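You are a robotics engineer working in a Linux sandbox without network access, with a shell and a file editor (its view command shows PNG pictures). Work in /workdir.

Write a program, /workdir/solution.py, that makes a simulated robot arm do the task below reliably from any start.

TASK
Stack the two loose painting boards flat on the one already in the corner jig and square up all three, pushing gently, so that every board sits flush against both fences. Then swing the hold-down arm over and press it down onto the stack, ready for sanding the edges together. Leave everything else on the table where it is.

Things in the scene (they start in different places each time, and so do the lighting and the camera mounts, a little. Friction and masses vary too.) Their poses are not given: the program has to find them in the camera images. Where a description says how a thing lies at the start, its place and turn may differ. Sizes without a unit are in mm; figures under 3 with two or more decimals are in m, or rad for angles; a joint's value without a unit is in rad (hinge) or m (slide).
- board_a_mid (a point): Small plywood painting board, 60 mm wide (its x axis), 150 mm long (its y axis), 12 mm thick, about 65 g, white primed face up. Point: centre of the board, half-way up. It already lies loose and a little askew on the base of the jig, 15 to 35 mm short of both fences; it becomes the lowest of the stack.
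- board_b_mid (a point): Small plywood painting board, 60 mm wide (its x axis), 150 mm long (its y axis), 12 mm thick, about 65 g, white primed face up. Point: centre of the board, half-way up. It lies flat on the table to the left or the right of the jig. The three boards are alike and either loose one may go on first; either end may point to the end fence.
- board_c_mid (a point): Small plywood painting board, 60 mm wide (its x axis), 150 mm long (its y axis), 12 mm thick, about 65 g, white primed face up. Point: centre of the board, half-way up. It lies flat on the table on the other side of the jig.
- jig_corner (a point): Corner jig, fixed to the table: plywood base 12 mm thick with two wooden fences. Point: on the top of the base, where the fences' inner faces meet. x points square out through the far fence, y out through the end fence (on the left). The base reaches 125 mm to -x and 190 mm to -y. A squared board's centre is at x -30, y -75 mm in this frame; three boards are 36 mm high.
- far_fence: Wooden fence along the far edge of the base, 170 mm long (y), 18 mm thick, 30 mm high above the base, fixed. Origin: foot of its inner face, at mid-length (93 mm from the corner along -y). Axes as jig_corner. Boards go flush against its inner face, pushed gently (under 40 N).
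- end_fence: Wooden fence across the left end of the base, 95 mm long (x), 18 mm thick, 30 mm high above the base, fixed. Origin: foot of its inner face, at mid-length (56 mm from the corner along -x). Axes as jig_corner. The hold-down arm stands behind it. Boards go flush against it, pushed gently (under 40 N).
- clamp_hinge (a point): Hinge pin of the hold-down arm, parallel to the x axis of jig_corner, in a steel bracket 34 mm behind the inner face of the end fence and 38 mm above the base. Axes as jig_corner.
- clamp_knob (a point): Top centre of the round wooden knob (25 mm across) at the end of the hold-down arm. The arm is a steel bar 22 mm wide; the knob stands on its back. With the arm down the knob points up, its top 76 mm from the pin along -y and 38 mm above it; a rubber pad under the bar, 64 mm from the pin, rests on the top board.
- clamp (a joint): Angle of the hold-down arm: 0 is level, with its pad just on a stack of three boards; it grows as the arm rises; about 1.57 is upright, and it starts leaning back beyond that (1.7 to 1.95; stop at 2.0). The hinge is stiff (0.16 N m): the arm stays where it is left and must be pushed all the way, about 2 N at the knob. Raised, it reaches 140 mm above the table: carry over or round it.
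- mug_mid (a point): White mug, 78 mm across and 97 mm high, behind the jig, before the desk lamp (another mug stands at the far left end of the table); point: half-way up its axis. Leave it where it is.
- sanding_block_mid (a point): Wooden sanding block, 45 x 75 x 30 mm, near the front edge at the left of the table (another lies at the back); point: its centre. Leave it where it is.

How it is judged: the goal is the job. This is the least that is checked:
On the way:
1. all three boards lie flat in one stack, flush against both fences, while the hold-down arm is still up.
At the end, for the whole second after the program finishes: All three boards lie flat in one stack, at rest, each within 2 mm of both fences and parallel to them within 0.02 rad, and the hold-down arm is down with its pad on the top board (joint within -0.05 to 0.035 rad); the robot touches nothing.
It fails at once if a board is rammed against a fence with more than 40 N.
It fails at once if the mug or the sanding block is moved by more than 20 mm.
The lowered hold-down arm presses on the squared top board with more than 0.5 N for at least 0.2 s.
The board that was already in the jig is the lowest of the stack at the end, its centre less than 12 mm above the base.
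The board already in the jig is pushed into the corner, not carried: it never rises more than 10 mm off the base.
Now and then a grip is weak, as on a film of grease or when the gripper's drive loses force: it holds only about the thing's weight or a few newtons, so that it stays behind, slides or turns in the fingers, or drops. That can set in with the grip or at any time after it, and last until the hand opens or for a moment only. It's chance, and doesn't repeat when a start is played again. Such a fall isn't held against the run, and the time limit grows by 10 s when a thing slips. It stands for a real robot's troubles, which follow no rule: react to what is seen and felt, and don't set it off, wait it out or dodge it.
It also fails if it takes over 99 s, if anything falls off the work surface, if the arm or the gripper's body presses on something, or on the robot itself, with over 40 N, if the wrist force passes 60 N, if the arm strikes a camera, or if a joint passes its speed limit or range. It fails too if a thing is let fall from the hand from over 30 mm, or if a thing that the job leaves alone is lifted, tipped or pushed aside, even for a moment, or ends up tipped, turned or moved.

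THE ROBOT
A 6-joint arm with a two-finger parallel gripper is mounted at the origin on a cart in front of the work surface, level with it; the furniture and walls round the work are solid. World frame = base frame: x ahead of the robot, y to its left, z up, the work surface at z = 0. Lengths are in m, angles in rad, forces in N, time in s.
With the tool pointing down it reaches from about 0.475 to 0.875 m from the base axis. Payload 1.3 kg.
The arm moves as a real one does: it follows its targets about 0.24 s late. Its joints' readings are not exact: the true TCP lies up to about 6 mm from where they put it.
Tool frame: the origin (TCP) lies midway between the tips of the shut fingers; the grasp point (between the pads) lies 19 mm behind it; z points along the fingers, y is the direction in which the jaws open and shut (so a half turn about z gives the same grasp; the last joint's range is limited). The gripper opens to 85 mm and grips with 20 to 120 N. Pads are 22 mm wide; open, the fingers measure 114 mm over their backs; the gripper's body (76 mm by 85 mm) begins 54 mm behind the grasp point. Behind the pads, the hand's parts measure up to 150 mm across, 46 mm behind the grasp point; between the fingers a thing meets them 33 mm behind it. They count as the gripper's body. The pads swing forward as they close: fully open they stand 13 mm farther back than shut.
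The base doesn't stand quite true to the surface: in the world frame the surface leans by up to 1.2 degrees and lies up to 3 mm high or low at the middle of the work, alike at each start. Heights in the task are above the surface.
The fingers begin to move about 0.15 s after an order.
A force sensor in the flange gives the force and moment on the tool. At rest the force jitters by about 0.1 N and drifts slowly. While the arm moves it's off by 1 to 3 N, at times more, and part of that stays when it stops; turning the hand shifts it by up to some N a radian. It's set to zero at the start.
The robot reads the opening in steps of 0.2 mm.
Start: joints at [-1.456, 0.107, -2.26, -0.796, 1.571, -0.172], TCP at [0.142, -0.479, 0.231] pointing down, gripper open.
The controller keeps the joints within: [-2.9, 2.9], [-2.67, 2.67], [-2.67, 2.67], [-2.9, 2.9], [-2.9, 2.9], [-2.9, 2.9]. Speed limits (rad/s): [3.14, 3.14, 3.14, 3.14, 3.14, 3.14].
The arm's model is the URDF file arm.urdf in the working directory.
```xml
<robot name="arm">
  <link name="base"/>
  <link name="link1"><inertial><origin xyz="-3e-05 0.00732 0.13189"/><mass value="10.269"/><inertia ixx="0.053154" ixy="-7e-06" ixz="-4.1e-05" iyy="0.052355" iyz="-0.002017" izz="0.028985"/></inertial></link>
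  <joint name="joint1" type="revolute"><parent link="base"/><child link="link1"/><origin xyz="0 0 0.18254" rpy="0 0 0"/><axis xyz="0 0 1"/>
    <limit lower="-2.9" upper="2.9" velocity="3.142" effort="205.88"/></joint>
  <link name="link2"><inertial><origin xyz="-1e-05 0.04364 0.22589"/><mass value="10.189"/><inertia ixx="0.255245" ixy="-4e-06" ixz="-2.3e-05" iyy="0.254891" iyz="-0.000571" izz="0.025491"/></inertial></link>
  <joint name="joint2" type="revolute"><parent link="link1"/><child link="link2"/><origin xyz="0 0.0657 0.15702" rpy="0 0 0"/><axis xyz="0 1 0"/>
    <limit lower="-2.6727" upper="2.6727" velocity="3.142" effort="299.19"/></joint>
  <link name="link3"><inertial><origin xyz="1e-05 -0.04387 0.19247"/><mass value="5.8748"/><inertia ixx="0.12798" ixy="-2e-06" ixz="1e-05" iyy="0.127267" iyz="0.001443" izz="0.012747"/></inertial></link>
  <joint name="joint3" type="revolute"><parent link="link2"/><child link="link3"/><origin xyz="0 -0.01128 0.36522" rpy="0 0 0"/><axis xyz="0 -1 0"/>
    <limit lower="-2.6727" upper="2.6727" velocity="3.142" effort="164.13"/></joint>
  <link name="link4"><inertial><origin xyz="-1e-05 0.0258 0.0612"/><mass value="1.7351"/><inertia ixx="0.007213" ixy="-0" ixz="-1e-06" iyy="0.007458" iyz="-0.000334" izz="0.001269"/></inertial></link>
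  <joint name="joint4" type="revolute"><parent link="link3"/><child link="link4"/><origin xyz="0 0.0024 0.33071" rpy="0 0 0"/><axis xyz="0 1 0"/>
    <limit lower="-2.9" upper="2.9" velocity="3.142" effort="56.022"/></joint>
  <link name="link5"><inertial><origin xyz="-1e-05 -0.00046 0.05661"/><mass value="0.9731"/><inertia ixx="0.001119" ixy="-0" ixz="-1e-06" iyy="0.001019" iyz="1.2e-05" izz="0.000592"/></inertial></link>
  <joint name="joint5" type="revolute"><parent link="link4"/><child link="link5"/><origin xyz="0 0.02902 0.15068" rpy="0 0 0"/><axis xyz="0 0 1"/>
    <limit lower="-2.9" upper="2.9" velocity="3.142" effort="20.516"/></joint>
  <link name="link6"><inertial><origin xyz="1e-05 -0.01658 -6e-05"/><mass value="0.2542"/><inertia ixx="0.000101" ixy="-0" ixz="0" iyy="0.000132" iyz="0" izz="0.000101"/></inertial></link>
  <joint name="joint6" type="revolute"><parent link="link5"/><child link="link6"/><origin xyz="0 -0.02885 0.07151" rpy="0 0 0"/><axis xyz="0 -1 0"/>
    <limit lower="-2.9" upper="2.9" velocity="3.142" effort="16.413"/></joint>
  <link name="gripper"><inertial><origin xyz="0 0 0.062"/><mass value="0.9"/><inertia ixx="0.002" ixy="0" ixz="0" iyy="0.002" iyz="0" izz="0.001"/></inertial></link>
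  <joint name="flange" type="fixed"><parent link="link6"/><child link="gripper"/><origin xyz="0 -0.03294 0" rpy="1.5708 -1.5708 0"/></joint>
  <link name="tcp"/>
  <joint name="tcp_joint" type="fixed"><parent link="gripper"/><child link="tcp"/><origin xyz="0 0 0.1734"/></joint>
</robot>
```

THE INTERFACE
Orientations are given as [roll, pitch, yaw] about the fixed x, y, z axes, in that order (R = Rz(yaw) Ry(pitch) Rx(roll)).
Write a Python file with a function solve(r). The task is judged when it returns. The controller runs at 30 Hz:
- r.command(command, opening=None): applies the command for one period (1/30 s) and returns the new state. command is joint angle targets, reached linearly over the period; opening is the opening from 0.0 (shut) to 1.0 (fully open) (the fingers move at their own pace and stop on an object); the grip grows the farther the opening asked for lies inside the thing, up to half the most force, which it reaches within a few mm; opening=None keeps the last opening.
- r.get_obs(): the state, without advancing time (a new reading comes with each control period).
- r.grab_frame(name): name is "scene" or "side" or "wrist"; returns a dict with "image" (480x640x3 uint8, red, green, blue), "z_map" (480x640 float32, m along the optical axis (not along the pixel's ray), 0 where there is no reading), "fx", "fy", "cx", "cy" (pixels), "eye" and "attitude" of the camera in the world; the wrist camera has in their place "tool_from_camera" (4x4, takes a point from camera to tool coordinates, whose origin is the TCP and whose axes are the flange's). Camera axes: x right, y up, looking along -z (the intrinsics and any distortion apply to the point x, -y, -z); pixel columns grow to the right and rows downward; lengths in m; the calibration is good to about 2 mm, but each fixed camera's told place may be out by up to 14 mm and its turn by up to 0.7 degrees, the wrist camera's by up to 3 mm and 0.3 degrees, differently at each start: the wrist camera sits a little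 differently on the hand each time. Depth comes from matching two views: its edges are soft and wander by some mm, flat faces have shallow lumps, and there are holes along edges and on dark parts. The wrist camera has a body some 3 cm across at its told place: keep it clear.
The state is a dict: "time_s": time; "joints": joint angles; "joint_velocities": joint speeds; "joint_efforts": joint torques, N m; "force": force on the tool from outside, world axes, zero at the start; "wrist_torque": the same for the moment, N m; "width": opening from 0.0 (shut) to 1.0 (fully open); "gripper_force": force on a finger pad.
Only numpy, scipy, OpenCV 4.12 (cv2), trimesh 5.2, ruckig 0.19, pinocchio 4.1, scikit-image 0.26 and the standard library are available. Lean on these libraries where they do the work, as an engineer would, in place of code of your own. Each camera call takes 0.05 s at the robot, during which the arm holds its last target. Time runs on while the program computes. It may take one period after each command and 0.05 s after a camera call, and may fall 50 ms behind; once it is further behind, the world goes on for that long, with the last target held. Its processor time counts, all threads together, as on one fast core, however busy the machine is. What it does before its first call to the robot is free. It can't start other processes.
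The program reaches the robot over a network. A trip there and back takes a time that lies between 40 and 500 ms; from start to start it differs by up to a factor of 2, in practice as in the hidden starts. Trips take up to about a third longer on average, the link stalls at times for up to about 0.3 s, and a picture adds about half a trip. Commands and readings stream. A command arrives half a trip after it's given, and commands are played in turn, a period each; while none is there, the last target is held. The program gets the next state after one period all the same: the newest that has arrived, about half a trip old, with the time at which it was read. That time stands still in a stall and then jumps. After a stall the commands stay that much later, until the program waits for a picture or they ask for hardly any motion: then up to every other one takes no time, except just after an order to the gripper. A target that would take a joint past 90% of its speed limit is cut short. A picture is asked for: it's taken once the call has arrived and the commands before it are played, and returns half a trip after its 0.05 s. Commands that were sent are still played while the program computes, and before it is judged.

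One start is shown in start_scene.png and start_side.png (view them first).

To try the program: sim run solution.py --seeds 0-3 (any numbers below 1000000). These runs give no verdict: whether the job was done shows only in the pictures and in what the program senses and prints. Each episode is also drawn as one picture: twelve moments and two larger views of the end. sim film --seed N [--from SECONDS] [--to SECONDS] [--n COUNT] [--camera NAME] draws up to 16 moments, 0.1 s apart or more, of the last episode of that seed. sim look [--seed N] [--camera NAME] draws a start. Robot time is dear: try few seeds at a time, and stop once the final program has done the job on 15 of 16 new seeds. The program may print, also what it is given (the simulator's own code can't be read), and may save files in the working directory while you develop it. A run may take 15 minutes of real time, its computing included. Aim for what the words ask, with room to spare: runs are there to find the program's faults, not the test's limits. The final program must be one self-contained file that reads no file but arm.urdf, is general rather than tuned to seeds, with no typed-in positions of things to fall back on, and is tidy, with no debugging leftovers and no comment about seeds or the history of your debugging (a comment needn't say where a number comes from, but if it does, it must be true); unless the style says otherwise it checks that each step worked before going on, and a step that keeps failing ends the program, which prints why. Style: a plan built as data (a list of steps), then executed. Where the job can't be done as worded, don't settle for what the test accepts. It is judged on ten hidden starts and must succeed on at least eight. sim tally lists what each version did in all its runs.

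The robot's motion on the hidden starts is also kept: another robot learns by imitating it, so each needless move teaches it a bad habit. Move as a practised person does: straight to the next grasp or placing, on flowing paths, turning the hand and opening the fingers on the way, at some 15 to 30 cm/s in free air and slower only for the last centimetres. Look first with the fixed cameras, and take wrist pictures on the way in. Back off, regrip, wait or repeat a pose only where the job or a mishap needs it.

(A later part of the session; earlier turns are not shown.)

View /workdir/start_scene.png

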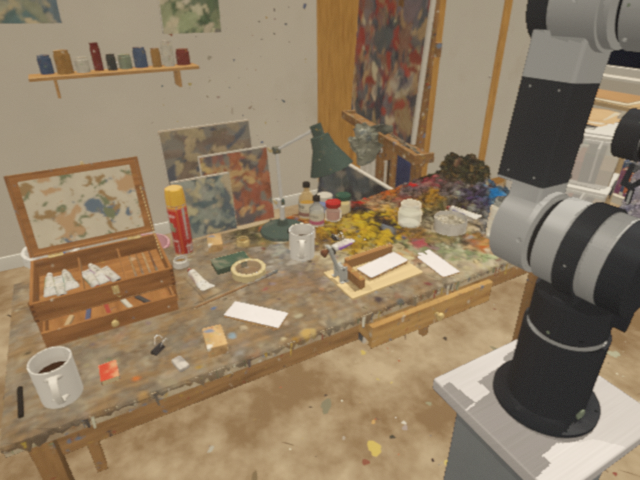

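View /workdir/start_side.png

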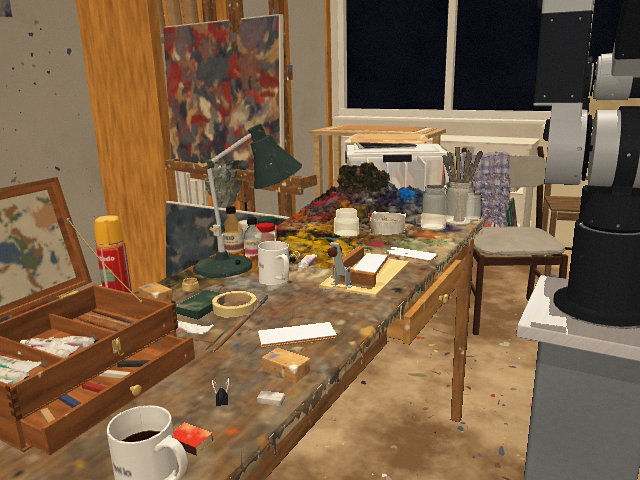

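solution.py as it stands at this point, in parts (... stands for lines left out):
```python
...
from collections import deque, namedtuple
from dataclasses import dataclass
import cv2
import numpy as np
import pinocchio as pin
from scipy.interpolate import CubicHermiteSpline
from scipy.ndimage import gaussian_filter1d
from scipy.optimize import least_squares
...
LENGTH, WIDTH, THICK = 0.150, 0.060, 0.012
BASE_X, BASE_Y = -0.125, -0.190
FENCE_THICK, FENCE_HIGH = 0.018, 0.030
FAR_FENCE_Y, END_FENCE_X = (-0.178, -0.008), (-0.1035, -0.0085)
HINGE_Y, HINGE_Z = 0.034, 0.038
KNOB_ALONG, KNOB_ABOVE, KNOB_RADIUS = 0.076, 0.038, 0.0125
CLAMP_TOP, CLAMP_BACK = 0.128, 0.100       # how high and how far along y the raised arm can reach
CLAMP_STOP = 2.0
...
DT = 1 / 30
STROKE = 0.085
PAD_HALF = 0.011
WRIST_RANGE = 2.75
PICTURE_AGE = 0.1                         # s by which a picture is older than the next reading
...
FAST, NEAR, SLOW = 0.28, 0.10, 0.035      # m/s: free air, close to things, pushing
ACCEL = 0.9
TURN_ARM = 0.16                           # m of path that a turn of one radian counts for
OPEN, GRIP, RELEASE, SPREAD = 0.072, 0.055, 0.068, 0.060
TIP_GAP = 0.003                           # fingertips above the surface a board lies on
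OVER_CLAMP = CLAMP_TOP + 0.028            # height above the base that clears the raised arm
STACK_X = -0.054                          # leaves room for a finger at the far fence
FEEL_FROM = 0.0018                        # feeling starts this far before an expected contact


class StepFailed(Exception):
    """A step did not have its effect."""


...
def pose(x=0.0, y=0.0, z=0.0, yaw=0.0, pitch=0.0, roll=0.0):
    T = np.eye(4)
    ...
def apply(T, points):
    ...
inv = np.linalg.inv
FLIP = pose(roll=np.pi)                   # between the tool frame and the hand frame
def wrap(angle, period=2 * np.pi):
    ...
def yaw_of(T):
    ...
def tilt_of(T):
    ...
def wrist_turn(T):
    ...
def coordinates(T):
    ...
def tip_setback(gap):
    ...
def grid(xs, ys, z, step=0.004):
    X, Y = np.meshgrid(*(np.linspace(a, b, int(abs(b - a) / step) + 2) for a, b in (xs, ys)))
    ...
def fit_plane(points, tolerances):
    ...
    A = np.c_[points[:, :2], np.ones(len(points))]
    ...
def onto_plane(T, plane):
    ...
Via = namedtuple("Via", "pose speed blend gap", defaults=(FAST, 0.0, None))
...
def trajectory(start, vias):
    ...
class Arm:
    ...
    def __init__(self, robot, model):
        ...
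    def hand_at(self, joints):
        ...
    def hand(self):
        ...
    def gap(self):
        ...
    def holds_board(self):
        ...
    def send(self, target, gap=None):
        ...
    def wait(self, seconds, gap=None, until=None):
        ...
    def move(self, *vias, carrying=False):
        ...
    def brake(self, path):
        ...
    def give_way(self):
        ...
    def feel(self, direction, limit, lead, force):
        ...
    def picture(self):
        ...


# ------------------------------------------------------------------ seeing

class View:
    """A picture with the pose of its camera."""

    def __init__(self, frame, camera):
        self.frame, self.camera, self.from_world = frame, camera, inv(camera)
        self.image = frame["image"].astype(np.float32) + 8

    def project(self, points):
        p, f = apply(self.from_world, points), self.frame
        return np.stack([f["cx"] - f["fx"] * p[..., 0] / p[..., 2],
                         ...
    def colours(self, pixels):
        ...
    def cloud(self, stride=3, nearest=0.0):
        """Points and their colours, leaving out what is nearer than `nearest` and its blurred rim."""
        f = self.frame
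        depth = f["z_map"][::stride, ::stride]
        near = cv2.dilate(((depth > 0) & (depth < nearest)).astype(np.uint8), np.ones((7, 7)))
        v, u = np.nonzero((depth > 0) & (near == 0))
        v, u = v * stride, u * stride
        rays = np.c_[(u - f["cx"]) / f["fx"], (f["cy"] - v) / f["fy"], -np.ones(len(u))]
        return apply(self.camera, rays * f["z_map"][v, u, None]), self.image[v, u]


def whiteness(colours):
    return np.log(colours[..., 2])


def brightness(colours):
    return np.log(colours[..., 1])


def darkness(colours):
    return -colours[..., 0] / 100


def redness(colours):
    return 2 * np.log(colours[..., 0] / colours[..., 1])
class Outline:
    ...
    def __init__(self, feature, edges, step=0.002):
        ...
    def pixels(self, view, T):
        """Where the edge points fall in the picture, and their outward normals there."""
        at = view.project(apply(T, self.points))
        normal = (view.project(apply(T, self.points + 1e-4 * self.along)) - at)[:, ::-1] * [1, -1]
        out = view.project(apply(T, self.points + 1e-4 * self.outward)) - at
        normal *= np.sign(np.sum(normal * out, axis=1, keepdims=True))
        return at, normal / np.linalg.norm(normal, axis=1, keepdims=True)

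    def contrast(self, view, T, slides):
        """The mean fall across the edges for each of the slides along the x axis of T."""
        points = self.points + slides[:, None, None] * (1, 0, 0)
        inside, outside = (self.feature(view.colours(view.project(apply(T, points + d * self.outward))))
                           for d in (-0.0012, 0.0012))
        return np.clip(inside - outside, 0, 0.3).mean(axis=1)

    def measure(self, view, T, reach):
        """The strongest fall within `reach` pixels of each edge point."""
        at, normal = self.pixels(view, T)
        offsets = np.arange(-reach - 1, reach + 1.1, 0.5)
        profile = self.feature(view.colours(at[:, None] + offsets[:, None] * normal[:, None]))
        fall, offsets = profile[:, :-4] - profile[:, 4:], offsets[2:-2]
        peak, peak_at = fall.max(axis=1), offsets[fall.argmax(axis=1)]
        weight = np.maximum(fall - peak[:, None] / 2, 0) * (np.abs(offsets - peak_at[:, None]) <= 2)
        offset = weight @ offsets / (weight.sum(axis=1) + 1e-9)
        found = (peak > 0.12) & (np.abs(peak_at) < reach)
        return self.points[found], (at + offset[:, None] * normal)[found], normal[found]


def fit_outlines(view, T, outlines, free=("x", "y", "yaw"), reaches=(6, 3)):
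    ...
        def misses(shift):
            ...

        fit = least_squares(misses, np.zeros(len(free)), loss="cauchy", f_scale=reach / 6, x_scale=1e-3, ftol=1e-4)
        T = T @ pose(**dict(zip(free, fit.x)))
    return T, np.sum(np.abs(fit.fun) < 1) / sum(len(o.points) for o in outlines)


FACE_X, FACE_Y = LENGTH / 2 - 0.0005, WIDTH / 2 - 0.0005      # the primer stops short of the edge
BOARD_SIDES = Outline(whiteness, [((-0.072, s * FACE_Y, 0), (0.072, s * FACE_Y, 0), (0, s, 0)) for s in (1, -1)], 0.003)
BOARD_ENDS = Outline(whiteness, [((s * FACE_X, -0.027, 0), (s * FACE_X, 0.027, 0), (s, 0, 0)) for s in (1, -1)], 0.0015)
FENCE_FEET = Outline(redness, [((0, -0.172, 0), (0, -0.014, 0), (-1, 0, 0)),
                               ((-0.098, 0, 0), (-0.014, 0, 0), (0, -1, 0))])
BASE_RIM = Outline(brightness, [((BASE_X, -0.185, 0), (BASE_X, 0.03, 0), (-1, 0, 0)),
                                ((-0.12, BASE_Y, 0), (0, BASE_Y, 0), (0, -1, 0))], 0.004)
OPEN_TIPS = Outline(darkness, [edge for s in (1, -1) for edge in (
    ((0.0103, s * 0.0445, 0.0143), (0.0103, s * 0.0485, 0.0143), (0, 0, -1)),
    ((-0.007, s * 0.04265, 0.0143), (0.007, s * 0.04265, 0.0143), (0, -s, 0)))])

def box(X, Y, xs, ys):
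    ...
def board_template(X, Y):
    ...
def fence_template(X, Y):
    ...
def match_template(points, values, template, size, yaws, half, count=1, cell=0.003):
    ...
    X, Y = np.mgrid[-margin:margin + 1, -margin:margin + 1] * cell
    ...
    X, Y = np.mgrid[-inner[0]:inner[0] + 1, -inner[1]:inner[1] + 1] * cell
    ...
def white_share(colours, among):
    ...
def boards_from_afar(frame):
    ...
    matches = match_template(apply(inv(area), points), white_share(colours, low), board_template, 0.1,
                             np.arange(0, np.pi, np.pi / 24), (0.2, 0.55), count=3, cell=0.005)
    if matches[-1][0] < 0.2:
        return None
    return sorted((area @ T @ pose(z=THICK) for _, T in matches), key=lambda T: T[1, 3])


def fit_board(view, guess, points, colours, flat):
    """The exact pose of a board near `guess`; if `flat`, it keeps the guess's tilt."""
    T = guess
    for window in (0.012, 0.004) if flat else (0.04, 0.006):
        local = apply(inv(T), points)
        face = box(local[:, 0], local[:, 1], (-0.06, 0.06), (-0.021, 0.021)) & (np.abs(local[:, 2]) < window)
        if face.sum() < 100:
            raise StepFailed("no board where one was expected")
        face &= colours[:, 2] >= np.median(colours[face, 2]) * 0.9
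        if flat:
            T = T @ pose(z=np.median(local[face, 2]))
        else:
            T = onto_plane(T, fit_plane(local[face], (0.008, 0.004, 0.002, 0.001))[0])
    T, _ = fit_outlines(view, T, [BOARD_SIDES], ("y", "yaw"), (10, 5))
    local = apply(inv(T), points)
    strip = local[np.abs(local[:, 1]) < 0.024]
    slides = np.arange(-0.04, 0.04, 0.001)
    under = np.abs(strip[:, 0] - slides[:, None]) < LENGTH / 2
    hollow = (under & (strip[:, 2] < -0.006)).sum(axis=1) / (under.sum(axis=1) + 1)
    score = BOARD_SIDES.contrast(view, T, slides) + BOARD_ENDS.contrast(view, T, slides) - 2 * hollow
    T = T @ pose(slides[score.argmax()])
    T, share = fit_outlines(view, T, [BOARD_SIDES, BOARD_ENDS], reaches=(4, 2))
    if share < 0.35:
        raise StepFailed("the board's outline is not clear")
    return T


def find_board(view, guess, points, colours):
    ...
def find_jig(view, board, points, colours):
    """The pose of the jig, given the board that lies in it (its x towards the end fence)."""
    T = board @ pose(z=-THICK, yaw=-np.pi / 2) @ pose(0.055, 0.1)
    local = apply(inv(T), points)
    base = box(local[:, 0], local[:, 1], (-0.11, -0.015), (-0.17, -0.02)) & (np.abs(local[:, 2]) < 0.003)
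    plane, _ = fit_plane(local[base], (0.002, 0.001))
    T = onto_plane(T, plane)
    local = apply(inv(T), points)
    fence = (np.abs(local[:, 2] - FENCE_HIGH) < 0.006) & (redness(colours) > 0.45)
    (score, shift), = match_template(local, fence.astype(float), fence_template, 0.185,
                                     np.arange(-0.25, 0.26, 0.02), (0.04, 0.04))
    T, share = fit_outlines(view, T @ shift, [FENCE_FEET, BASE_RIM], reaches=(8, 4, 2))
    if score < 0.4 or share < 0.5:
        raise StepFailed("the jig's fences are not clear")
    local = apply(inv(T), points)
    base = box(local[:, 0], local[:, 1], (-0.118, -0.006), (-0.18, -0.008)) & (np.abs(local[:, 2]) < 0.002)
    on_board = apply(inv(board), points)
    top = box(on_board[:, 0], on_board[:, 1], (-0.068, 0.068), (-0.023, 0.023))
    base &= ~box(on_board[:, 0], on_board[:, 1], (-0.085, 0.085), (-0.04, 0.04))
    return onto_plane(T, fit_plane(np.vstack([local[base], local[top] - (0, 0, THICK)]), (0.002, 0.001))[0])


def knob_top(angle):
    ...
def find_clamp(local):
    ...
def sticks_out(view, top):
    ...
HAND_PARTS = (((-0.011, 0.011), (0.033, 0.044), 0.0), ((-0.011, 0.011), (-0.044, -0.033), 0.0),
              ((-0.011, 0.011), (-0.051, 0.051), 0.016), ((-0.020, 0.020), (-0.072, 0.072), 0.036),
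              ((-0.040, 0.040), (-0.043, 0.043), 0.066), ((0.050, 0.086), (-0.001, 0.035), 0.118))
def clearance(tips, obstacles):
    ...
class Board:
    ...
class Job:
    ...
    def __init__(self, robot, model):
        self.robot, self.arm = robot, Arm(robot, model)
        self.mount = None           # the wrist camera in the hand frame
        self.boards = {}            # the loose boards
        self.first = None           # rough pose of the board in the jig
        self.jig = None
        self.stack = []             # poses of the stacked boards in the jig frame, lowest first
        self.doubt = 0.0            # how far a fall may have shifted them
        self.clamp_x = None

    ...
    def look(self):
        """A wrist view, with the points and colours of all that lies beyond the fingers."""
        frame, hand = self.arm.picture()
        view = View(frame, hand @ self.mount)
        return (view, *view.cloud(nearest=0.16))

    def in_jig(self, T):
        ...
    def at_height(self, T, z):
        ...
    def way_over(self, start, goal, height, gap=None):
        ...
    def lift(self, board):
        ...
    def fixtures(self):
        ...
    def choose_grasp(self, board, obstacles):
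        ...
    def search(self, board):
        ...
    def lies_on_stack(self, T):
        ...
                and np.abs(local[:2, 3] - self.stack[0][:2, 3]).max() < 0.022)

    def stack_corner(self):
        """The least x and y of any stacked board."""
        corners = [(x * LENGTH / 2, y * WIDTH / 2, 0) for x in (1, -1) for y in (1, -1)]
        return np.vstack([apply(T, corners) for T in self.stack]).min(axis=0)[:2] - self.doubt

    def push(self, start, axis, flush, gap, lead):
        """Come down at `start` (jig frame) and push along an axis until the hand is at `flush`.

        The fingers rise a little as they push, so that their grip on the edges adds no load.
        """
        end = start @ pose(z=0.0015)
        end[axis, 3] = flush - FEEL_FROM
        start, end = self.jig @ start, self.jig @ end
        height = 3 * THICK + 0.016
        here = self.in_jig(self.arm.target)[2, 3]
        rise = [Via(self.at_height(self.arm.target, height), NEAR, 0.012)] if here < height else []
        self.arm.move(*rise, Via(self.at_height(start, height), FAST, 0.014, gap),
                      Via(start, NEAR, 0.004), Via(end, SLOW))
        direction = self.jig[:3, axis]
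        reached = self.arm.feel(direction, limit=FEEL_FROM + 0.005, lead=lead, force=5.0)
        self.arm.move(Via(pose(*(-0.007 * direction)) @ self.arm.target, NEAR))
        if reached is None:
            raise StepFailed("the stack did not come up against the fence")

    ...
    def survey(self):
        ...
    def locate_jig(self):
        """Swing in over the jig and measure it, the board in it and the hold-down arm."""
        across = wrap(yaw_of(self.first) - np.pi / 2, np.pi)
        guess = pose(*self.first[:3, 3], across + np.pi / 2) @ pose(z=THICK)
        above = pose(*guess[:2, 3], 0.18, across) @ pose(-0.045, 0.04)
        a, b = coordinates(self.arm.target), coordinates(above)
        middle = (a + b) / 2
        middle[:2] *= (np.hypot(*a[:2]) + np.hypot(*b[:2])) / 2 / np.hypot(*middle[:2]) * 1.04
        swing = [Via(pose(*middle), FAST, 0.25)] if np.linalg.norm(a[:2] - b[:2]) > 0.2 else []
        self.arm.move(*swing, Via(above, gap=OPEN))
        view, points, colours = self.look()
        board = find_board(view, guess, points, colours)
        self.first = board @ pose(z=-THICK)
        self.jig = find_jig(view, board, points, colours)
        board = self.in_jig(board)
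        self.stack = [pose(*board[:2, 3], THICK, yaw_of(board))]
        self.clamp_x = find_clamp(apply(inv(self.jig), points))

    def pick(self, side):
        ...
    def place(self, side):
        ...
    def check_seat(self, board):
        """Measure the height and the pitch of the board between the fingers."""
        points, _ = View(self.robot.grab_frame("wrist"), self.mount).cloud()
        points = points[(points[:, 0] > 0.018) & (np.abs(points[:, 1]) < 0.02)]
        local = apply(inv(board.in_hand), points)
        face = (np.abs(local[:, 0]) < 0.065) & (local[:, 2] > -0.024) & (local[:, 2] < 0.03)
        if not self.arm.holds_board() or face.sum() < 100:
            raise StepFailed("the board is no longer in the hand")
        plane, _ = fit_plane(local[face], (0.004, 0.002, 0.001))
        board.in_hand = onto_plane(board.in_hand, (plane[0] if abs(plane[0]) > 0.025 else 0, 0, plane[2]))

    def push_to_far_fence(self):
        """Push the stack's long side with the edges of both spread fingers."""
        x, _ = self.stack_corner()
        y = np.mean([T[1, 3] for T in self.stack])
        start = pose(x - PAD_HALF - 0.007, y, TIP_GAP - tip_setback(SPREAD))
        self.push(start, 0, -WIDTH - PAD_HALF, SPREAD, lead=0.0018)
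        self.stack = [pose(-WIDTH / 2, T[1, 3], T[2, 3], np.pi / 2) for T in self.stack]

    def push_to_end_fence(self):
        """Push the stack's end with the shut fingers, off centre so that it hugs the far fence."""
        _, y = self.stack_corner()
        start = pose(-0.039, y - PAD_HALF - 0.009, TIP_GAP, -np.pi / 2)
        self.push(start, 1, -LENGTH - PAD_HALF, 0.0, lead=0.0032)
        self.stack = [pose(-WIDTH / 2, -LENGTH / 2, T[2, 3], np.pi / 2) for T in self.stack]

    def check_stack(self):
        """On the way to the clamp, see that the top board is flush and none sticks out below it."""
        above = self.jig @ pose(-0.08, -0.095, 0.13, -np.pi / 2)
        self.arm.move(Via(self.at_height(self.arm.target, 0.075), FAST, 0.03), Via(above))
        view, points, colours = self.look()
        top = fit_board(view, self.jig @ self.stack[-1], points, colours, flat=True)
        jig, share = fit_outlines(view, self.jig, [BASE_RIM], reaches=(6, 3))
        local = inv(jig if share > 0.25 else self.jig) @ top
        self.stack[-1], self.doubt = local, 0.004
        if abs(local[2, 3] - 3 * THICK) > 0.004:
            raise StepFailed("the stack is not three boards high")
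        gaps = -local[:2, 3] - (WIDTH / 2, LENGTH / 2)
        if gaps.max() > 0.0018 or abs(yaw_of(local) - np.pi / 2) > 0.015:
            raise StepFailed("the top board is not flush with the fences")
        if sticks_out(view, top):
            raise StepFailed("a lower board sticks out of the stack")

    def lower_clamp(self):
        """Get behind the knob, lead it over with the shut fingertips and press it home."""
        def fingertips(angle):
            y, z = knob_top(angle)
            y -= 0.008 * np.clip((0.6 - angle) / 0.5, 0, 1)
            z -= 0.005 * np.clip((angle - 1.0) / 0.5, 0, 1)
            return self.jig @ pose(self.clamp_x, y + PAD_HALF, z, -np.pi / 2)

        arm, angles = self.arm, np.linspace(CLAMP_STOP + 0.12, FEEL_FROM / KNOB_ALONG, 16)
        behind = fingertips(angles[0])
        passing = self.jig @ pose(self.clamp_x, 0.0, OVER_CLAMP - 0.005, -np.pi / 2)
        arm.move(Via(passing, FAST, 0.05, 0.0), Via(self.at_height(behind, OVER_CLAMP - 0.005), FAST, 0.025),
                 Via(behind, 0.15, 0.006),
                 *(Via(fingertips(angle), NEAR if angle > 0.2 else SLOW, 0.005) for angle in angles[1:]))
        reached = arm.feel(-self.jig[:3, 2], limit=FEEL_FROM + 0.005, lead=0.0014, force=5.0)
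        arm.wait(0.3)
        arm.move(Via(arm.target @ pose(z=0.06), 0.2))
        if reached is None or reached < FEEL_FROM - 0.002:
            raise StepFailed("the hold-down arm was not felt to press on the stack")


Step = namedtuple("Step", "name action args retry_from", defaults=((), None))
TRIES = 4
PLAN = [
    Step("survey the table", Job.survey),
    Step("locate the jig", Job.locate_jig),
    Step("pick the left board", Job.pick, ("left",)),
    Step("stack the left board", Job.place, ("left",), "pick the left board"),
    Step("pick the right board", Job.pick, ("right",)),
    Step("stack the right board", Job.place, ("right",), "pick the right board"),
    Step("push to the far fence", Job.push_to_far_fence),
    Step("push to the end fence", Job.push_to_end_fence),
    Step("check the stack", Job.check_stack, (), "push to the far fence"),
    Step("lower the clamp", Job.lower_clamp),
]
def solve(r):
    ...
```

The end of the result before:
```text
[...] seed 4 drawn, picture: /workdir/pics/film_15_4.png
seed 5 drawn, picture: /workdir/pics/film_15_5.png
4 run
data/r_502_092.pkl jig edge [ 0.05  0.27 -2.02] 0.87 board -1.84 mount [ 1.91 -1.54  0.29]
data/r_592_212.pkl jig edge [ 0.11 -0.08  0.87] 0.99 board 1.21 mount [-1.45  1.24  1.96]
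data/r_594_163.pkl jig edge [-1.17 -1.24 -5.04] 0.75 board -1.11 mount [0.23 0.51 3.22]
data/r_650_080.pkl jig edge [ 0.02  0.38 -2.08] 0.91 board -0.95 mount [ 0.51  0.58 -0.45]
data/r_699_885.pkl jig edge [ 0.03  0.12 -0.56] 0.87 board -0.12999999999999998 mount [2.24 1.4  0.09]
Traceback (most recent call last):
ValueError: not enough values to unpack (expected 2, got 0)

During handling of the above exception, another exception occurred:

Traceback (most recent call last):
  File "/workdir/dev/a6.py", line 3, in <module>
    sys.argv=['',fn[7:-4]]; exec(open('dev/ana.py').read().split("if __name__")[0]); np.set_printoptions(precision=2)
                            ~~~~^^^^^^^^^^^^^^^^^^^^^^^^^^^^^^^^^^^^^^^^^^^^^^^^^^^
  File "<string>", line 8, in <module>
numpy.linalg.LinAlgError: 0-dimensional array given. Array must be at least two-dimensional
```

```bash
cd /workdir; python - <<'E'
import pickle,cv2,numpy as np
ims=[]
for t,i in(('771_946',2),('594_163',2),('594_163',3),('650_080',2),('650_080',-1),('594_163',-1)):
    log,fr,J=pickle.load(open(f'data/r_{t}.pkl','rb')); ims.append(fr[i][2]['image'][...,::-1])
cv2.imwrite('pics/fr.png',np.vstack([np.hstack(ims[i:i+3]) for i in (0,3)]))
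E
```

View /workdir/pics/fr.png

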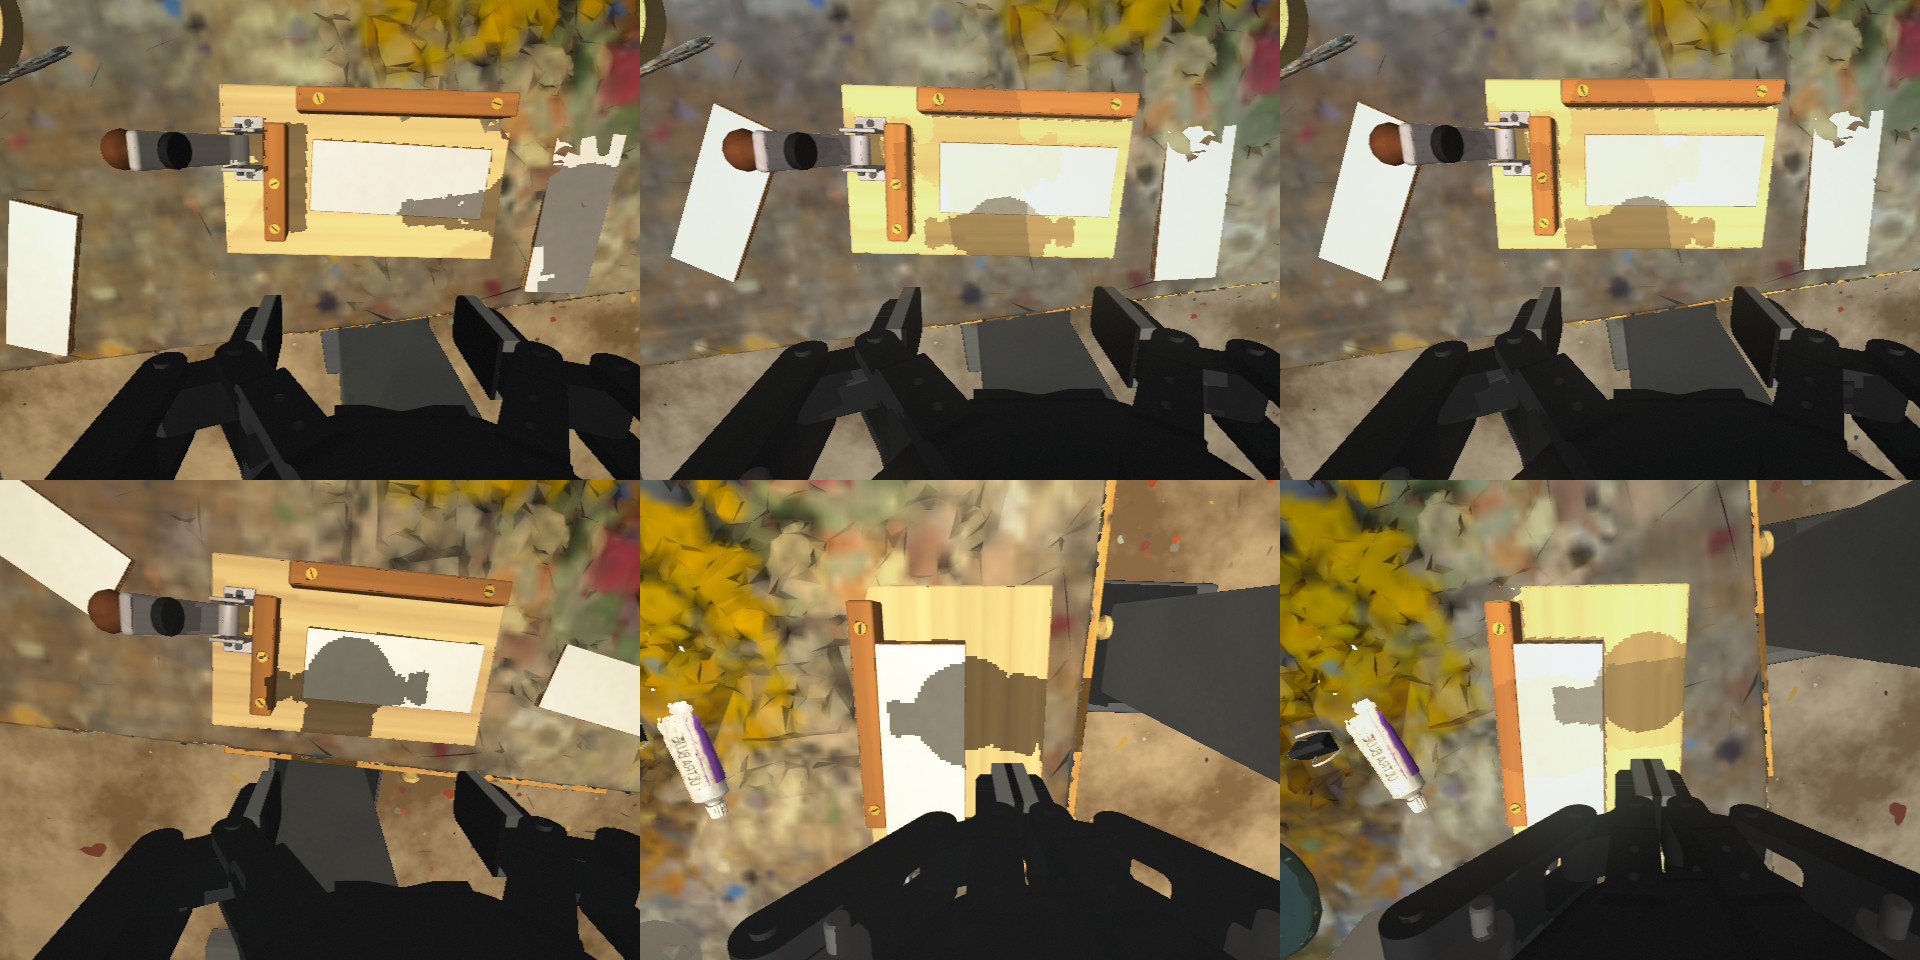

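```bash
cd /workdir; cat > dev/a7.py <<'E'
import sys,pickle; sys.path.insert(0,'.')
import solution as S
from solution import *
np.set_printoptions(precision=4,suppress=True,linewidth=170)
m=pin.buildModelFromUrdf('arm.urdf')
class R:
    def get_obs(s): return dict(joints=np.zeros(6),force=np.zeros(3))
arm=Arm(R(),m); ims=[]
_fo=S.fit_outlines
def fo(v,T,os,free=("x","y","yaw"),reaches=(6,3)):
    T2,sh=_fo(v,T,os,free,reaches); print('   fit',T[:3,3],round(yaw_of(T),3),'->',T2[:3,3],round(yaw_of(T2),3),sh)
    for o in os:
        for TT,c in((T,(255,0,0)),(T2,(0,0,255))):
            for u in (v.project(apply(TT,o.points))+.5)*3: cv2.circle(IM,tuple(u.astype(int)),1,c,-1)
    return T2,sh
S.fit_outlines=fo
for t,i in(('771_946',2),('594_163',2),('594_163',3)):
    log,fr,J=pickle.load(open(f'data/r_{t}.pkl','rb')); s,n,f,o=fr[i]; IM=cv2.resize(f['image'][...,::-1],None,fx=3,fy=3,interpolation=cv2.INTER_NEAREST)
    first=boards_from_afar(fr[0][2])[1]; across = wrap(yaw_of(first) - np.pi / 2, np.pi)
    guess = pose(*first[:3, 3], across + np.pi / 2) @ pose(z=THICK); print(t,guess[:3,3],yaw_of(guess))
    v=View(f,arm.hand_at(o['joints']-0.12*o['joint_velocities'])@J['mount']); P,C=v.cloud(nearest=.16)
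    try: b=find_board(v,guess,P,C); j=find_jig(v,b,P,C)
    except StepFailed as e: print(e)
    ims.append(IM[200:850,600:1600])
log,fr,J=pickle.load(open('data/r_650_080.pkl','rb')); ims.append(cv2.resize(fr[-1][2]['image'][140:357,130:463,::-1],(1000,650),interpolation=cv2.INTER_NEAREST))
cv2.imwrite('pics/fr.png',np.vstack([np.hstack(ims[:2]),np.hstack(ims[2:])]))
E
python dev/a7.py
```

View /workdir/pics/fr.png

```text
771_946 [0.55  0.035 0.024] 1.4398966328953218
   fit [0.5492 0.0291 0.0221] 1.54 -> [0.5536 0.029  0.0221] 1.577 0.2553191489361702
   fit [0.5536 0.031  0.0221] 1.577 -> [0.5535 0.0307 0.0221] 1.571 0.27710843373493976
the board's outline is not clear
594_163 [0.545 0.04  0.024] 1.4398966328953218
   fit [0.5365 0.0441 0.0226] 1.39 -> [0.5363 0.0442 0.0226] 1.407 0.9680851063829787
   fit [0.5365 0.0452 0.0226] 1.407 -> [0.5364 0.0445 0.0226] 1.408 0.9879518072289156
   fit [0.6044 0.1377 0.0118] -0.153 -> [0.6053 0.1352 0.0118] -0.16 0.4876847290640394
the jig's fences are not clear
594_163 [0.545 0.04  0.024] 1.4398966328953218
   fit [0.5365 0.0441 0.0227] 1.39 -> [0.5365 0.0441 0.0227] 1.407 1.0
   fit [0.5367 0.0451 0.0227] 1.407 -> [0.5367 0.0449 0.0227] 1.407 0.9819277108433735
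   fit [0.6048 0.1381 0.0121] -0.154 -> [0.6046 0.1345 0.012 ] -0.173 0.5714285714285714
```

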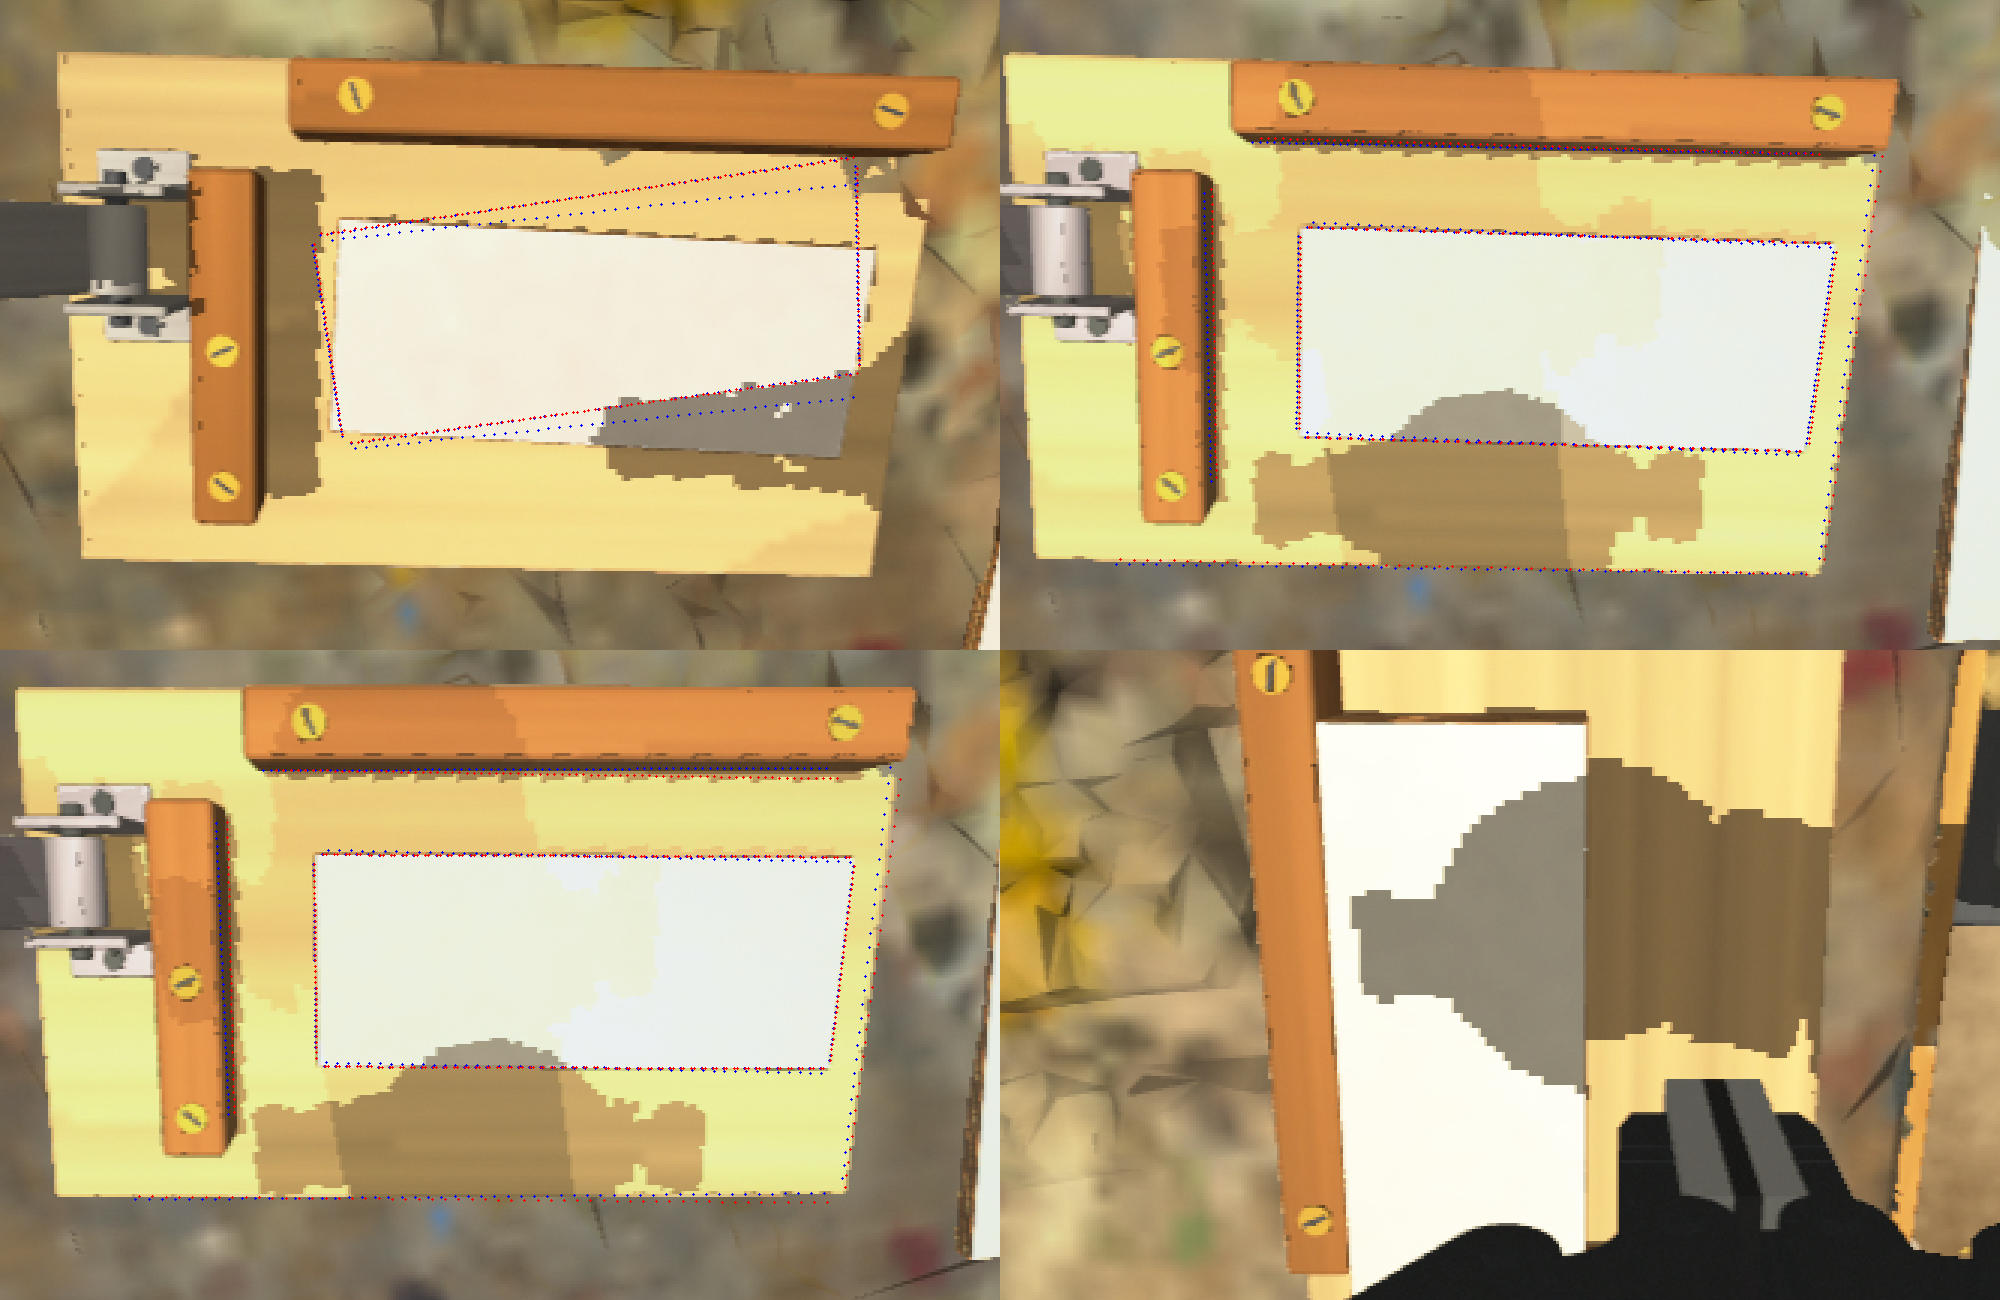

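```bash
cd /workdir; python - <<'E'
exec(open('dev/ed.py').read())
between("    def contrast(self","    def measure(","")
between('    T, _ = fit_outlines(view, T, [BOARD_SIDES], ("y", "yaw")','    if share < 0.35','''    T, share = fit_outlines(view, best_outline(view, T), [BOARD_EDGES], reaches=(4, 2))
''')
rep("def fit_board(",'''def best_outline(view, guess):
    """The pose near `guess`, in its plane, with a fall in whiteness all round and no hollow inside."""
    X, Y = np.mgrid[-120:121, -55:56].astype(np.float32)          # a 1 mm grid
    plane = apply(guess, np.stack(np.mgrid[-135:136, -95:96, :1], axis=-1)[:, :, 0] / 1000)
    pixels = view.project(plane).astype(np.float32)
    depth = cv2.remap(view.depth, pixels, None, cv2.INTER_NEAREST)
    layers = np.dstack([whiteness(view.colours(pixels)), depth > 0.007 - apply(view.from_world, plane)[..., 2]])
    best = (-np.inf, guess)
    for yaw in np.arange(-0.26, 0.27, 0.02):
        c, s = float(np.cos(yaw)), float(np.sin(yaw))
        white, hollow = cv2.split(cv2.remap(layers.astype(np.float32), X * s + Y * c + 95, X * c - Y * s + 135,
                                            cv2.INTER_LINEAR, borderMode=cv2.BORDER_REPLICATE))
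        score = -3 * cv2.blur(hollow, (51, 141))
        for axis, half, window in ((0, 74, (57, 1)), (1, 29, (1, 145))):
            for sign in (1, -1):
                fall = np.roll(white, sign, axis) - np.roll(white, -2 * sign, axis)
                score += np.roll(cv2.blur(np.clip(fall, 0, 0.3), window), -sign * half, axis)
        score[(np.abs(X) > 42) | (np.abs(Y) > 22)] = -np.inf
        at = np.unravel_index(score.argmax(), score.shape)
        if score[at] > best[0]:
            best = (score[at], guess @ pose(yaw=yaw) @ pose(X[at] / 1000, Y[at] / 1000))
    return best[1]


def fit_board(''')
between("BOARD_SIDES = ","FENCE_FEET",'''BOARD_EDGES = Outline(whiteness, [edge for s in (1, -1) for edge in (
    ((-0.072, s * FACE_Y, 0), (0.072, s * FACE_Y, 0), (0, s, 0)),
    ((s * FACE_X, -0.027, 0), (s * FACE_X, 0.027, 0), (s, 0, 0)))])
''')
rep("FENCE_FEET = Outline(redness, [((0, -0.172, 0), (0, -0.014, 0), (-1, 0, 0)),\n                               (","FENCE_FEET = Outline(dimness, [((0, -0.172, 0), (0, -0.014, 0), (-1, 0, 0)),\n                               (")
rep("def darkness(","def dimness(colours):\n    return -brightness(colours)\n\n\ndef darkness(")
rep('''    def __init__(self, frame, camera):
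''','''    def __init__(self, frame, camera, depth_scale=1.0):
''')
rep('''astype(np.float32) + 8
''','''astype(np.float32) + 8
        self.depth = frame["z_map"] * np.float32(depth_scale)
''')
rep('depth = f["z_map"][::stride, ::stride]','depth = self.depth[::stride, ::stride]')
rep('rays * f["z_map"][v, u, None]','rays * self.depth[v, u, None]')
rep("view = View(frame, hand @ self.mount)","view = View(frame, hand @ self.mount, self.depth_scale)")
rep('grab_frame("wrist"), self.mount).cloud()','grab_frame("wrist"), self.mount, self.depth_scale).cloud()')
rep("        self.boards = {}  ","        self.depth_scale = 1.0      # true depth over the wrist camera's\n        self.boards = {}  ")
rep('''        board = find_board(view, guess, points, colours)
        self.first = board @ pose(z=-THICK)
''','''        by_depth = find_board(view, guess, points, colours)
        board, _ = fit_outlines(view, by_depth, [BOARD_EDGES], ("x", "y", "z", "yaw"), (3, 2))
        eye = view.camera[:3, 3]
        scale = np.clip((eye[2] - board[2, 3]) / (eye[2] - by_depth[2, 3]), 0.985, 1.015)
        self.depth_scale *= scale
        points = eye + (points - eye) * scale
        self.first = board @ pose(z=-THICK)
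''')
rep('"""Swing in over the jig and measure it, the board in it and the hold-down arm."""','''"""Swing in over the jig and measure it, the board in it and the hold-down arm.

        The board's known size also sets the scale of the wrist camera's depth.
        """''')
rep("[BASE_RIM], reaches=(6, 3))",'[BASE_RIM], ("x", "y"), (5, 2))')
rep("FEEL_FROM = 0.0018 ","FEEL_FROM = 0.0025 ")
rep("def push(self, start, axis, flush, gap, lead):","def push(self, start, end, axis, gap, lead):")
rep('''Come down at `start` (jig frame) and push along an axis until the hand is at `flush`.''','''Come down at `start` and push along an axis of the jig until the fence is felt, about at `end`.''')
rep('''        end = start @ pose(z=0.0015)
        end[axis, 3] = flush - FEEL_FROM
        start, end = self.jig @ start, self.jig @ end
''','''        direction = self.jig[:3, axis]
        start, end = self.jig @ start, pose(*(-FEEL_FROM * direction)) @ self.jig @ end @ pose(z=0.0012)
''')
rep('''Via(end, SLOW))
        direction = self.jig[:3, axis]
''','''Via(end, SLOW))
''')
between("        start = pose(x - PAD_HALF - 0.007","        self.stack = [",'''        z = TIP_GAP - tip_setback(SPREAD)
        self.push(pose(x - PAD_HALF - 0.007, y, z), pose(-WIDTH - PAD_HALF, y, z), 0, SPREAD, lead=0.0018)
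''')
between("        start = pose(-0.039","        self.stack = [",'''        self.push(pose(-0.039, y - PAD_HALF - 0.009, TIP_GAP, -np.pi / 2),
                  pose(-0.038, -LENGTH - PAD_HALF, TIP_GAP, -np.pi / 2), 1, 0.0, lead=0.0032)
''')
rep("off centre so that it hugs the far fence","off centre and slantwise so that it hugs the far fence")
rep("FEEL_FROM / KNOB_ALONG, 16)","0.0012 / KNOB_ALONG, 16)")
rep("limit=FEEL_FROM + 0.005, lead=0.0014, force=5.0","limit=0.007, lead=0.0014, force=5.0")
rep("reached < FEEL_FROM - 0.002","reached < -0.001")
save()
E
cat > dev/a8.py <<'E'
import sys,pickle,glob,time; sys.path.insert(0,'.')
import solution as S
from solution import *
np.set_printoptions(precision=2,suppress=True,linewidth=170)
m=pin.buildModelFromUrdf('arm.urdf')
class R:
    def get_obs(s): return dict(joints=np.zeros(6),force=np.zeros(3))
arm=Arm(R(),m); _fo=S.fit_outlines; SH=[]
def fo(*a,**k):
    r=_fo(*a,**k); SH.append(round(r[1],2)); return r
S.fit_outlines=fo
for fn in sorted(glob.glob('data/r_*')):
    log,fr,J=pickle.load(open(fn,'rb')); job=Job(R(),m); job.mount=J['mount']; B=boards_from_afar(fr[0][2]); job.first=B[1]
    job.arm.move=lambda *a,**k:None
    for s,n,f,o in fr[2:]:
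        job.arm.picture=lambda:(f,arm.hand_at(o['joints']-0.12*o['joint_velocities'])); SH.clear(); t=time.process_time(); x=''
        try:
            if 'locate' in s:
                job.depth_scale=1; job.locate_jig(); v,P,C=job.look()
                x=(job.jig[:3,3]*1000,round(yaw_of(job.jig),4),round(job.depth_scale,4),[(inv(job.jig)@_fo(v,job.jig,[o],reaches=(3,2))[0])[:2,3]*1000 for o in(FENCE_FEET,BASE_RIM)])
            elif 'pick' in s:
                v,P,C=job.look(); T=find_board(v,job.at_height(B[0 if 'right' in s else 2],0),P,C); x=T[:3,3]*1000,round(yaw_of(T),3),round(job.in_jig(T)[2,3]*1000,1)
            elif 'check' in s:
                job.stack=[pose(-.03,-.075,.012*k,np.pi/2) for k in(1,2,3)]
                try: job.check_stack()
                finally: T=job.stack[-1]; x=(T[:3,3]+[.03,.075,-.036])*1000,round(yaw_of(T)-np.pi/2,4)
            else: continue
        except StepFailed as e: x=(x,e)
        print(fn[7:14],s,*x,SH,'%.2f s'%(time.process_time()-t))
E
OMP_NUM_THREADS=1 python dev/a8.py | sed 's/np.float64//g'
```

```text
502_092 locate the jig [591.57 161.55  10.45] 0.2087 1.0078 [array([-0.16, -0.17]), array([ 4.57, -1.89])] [(0.88), (0.98), (0.55)] 0.25 s
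502_092 pick the left board [536.43 426.58  12.3 ] 1.27 -1.4 [(1.0)] 0.13 s
502_092 pick the right board [ 490.46 -144.56    7.37] 2.718 0.1 [(0.87)] 0.12 s
502_092 pick the right board [ 490.1  -143.2     6.17] 2.72 -1.1 [(0.9)] 0.11 s
502_092 check the stack (array([ 0.86, -1.69,  0.47]), (-0.0279)) the top board is not flush with the fences [(0.81), (0.37)] 0.11 s
592_212 locate the jig [580.83 127.13  10.25] -0.0834 0.997 [array([-0.06,  0.02]), array([ 0.91, -0.05])] [(1.0), (1.0), (0.95)] 0.26 s
592_212 pick the left board [478.31 368.26  12.22] 1.222 -1.0 [(0.98)] 0.13 s
592_212 pick the right board [ 509.94 -179.72    7.45] 1.826 0.1 [(0.97)] 0.12 s
592_212 check the stack [-0.31 -0.75  0.52] -0.0005 [(0.79), (0.76)] 0.11 s
594_163 locate the jig [604.07 135.13   9.57] -0.1598 1.0061 [array([-0.06,  0.1 ]), array([ 0.13, -0.05])] [(0.99), (0.98), (0.92)] 0.24 s
594_163 locate the jig [604.33 135.14   9.8 ] -0.16 1.006 [array([0. , 0.1]), array([ 0.05, -0.19])] [(0.99), (1.0), (0.92)] 0.24 s
594_163 pick the left board [556.73 310.69  11.01] 2.558 -1.3 [(1.0)] 0.10 s
594_163 pick the right board [ 494.24 -105.45    7.95] 3.06 0.9 [(0.75)] 0.10 s
594_163 check the stack [-0.44 -0.59  0.62] -0.0053 [(0.79), (0.66)] 0.12 s
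650_080 locate the jig [548.78 108.61  10.37] 0.0375 1.0043 [array([ 0.  , -0.22]), array([0.01, 0.73])] [(0.97), (0.98), (0.84)] 0.22 s
650_080 pick the left board [563.95 309.52  11.88] 1.066 -1.0 [(0.95)] 0.10 s
650_080 pick the right board [ 493.97 -213.1     7.06] 1.414 0.7 [(0.86)] 0.09 s
650_080 check the stack [-0.77 -1.39  0.85] -0.007 [(0.81), (0.54)] 0.09 s
699_885 locate the jig [584.84 216.4   10.99] -0.0331 1.0026 [array([-0.07,  0.06]), array([ 0.11, -0.18])] [(0.97), (0.97), (0.87)] 0.21 s
699_885 pick the left board [566.48 391.22  11.58] 1.835 -2.0 [(1.0)] 0.10 s
699_885 pick the right board [ 495.88 -197.95    6.98] 0.139 1.5 [(0.83)] 0.11 s
699_885 check the stack [-0.45 -0.89  0.74] -0.0002 [(0.83), (0.4)] 0.10 s
771_946 locate the jig [610.44 115.34   9.31] -0.1608 1.004 [array([ 0.02, -0.01]), array([-0.01,  0.07])] [(0.98), (0.99), (0.94)] 0.22 s
771_946 locate the jig [610.32 115.29   9.39] -0.1607 1.0036 [array([-0.  , -0.03]), array([0.02, 0.26])] [(0.98), (0.98), (0.95)] 0.21 s
771_946 locate the jig [610.26 115.43   9.19] -0.1605 1.0037 [array([-0.  ,  0.01]), array([0.04, 0.06])] [(0.99), (0.99), (0.96)] 0.24 s
771_946 locate the jig [610.28 115.47   9.29] -0.1606 1.004 [array([ 0.02, -0.01]), array([0.02, 0.03])] [(0.98), (0.99), (0.96)] 0.21 s
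```

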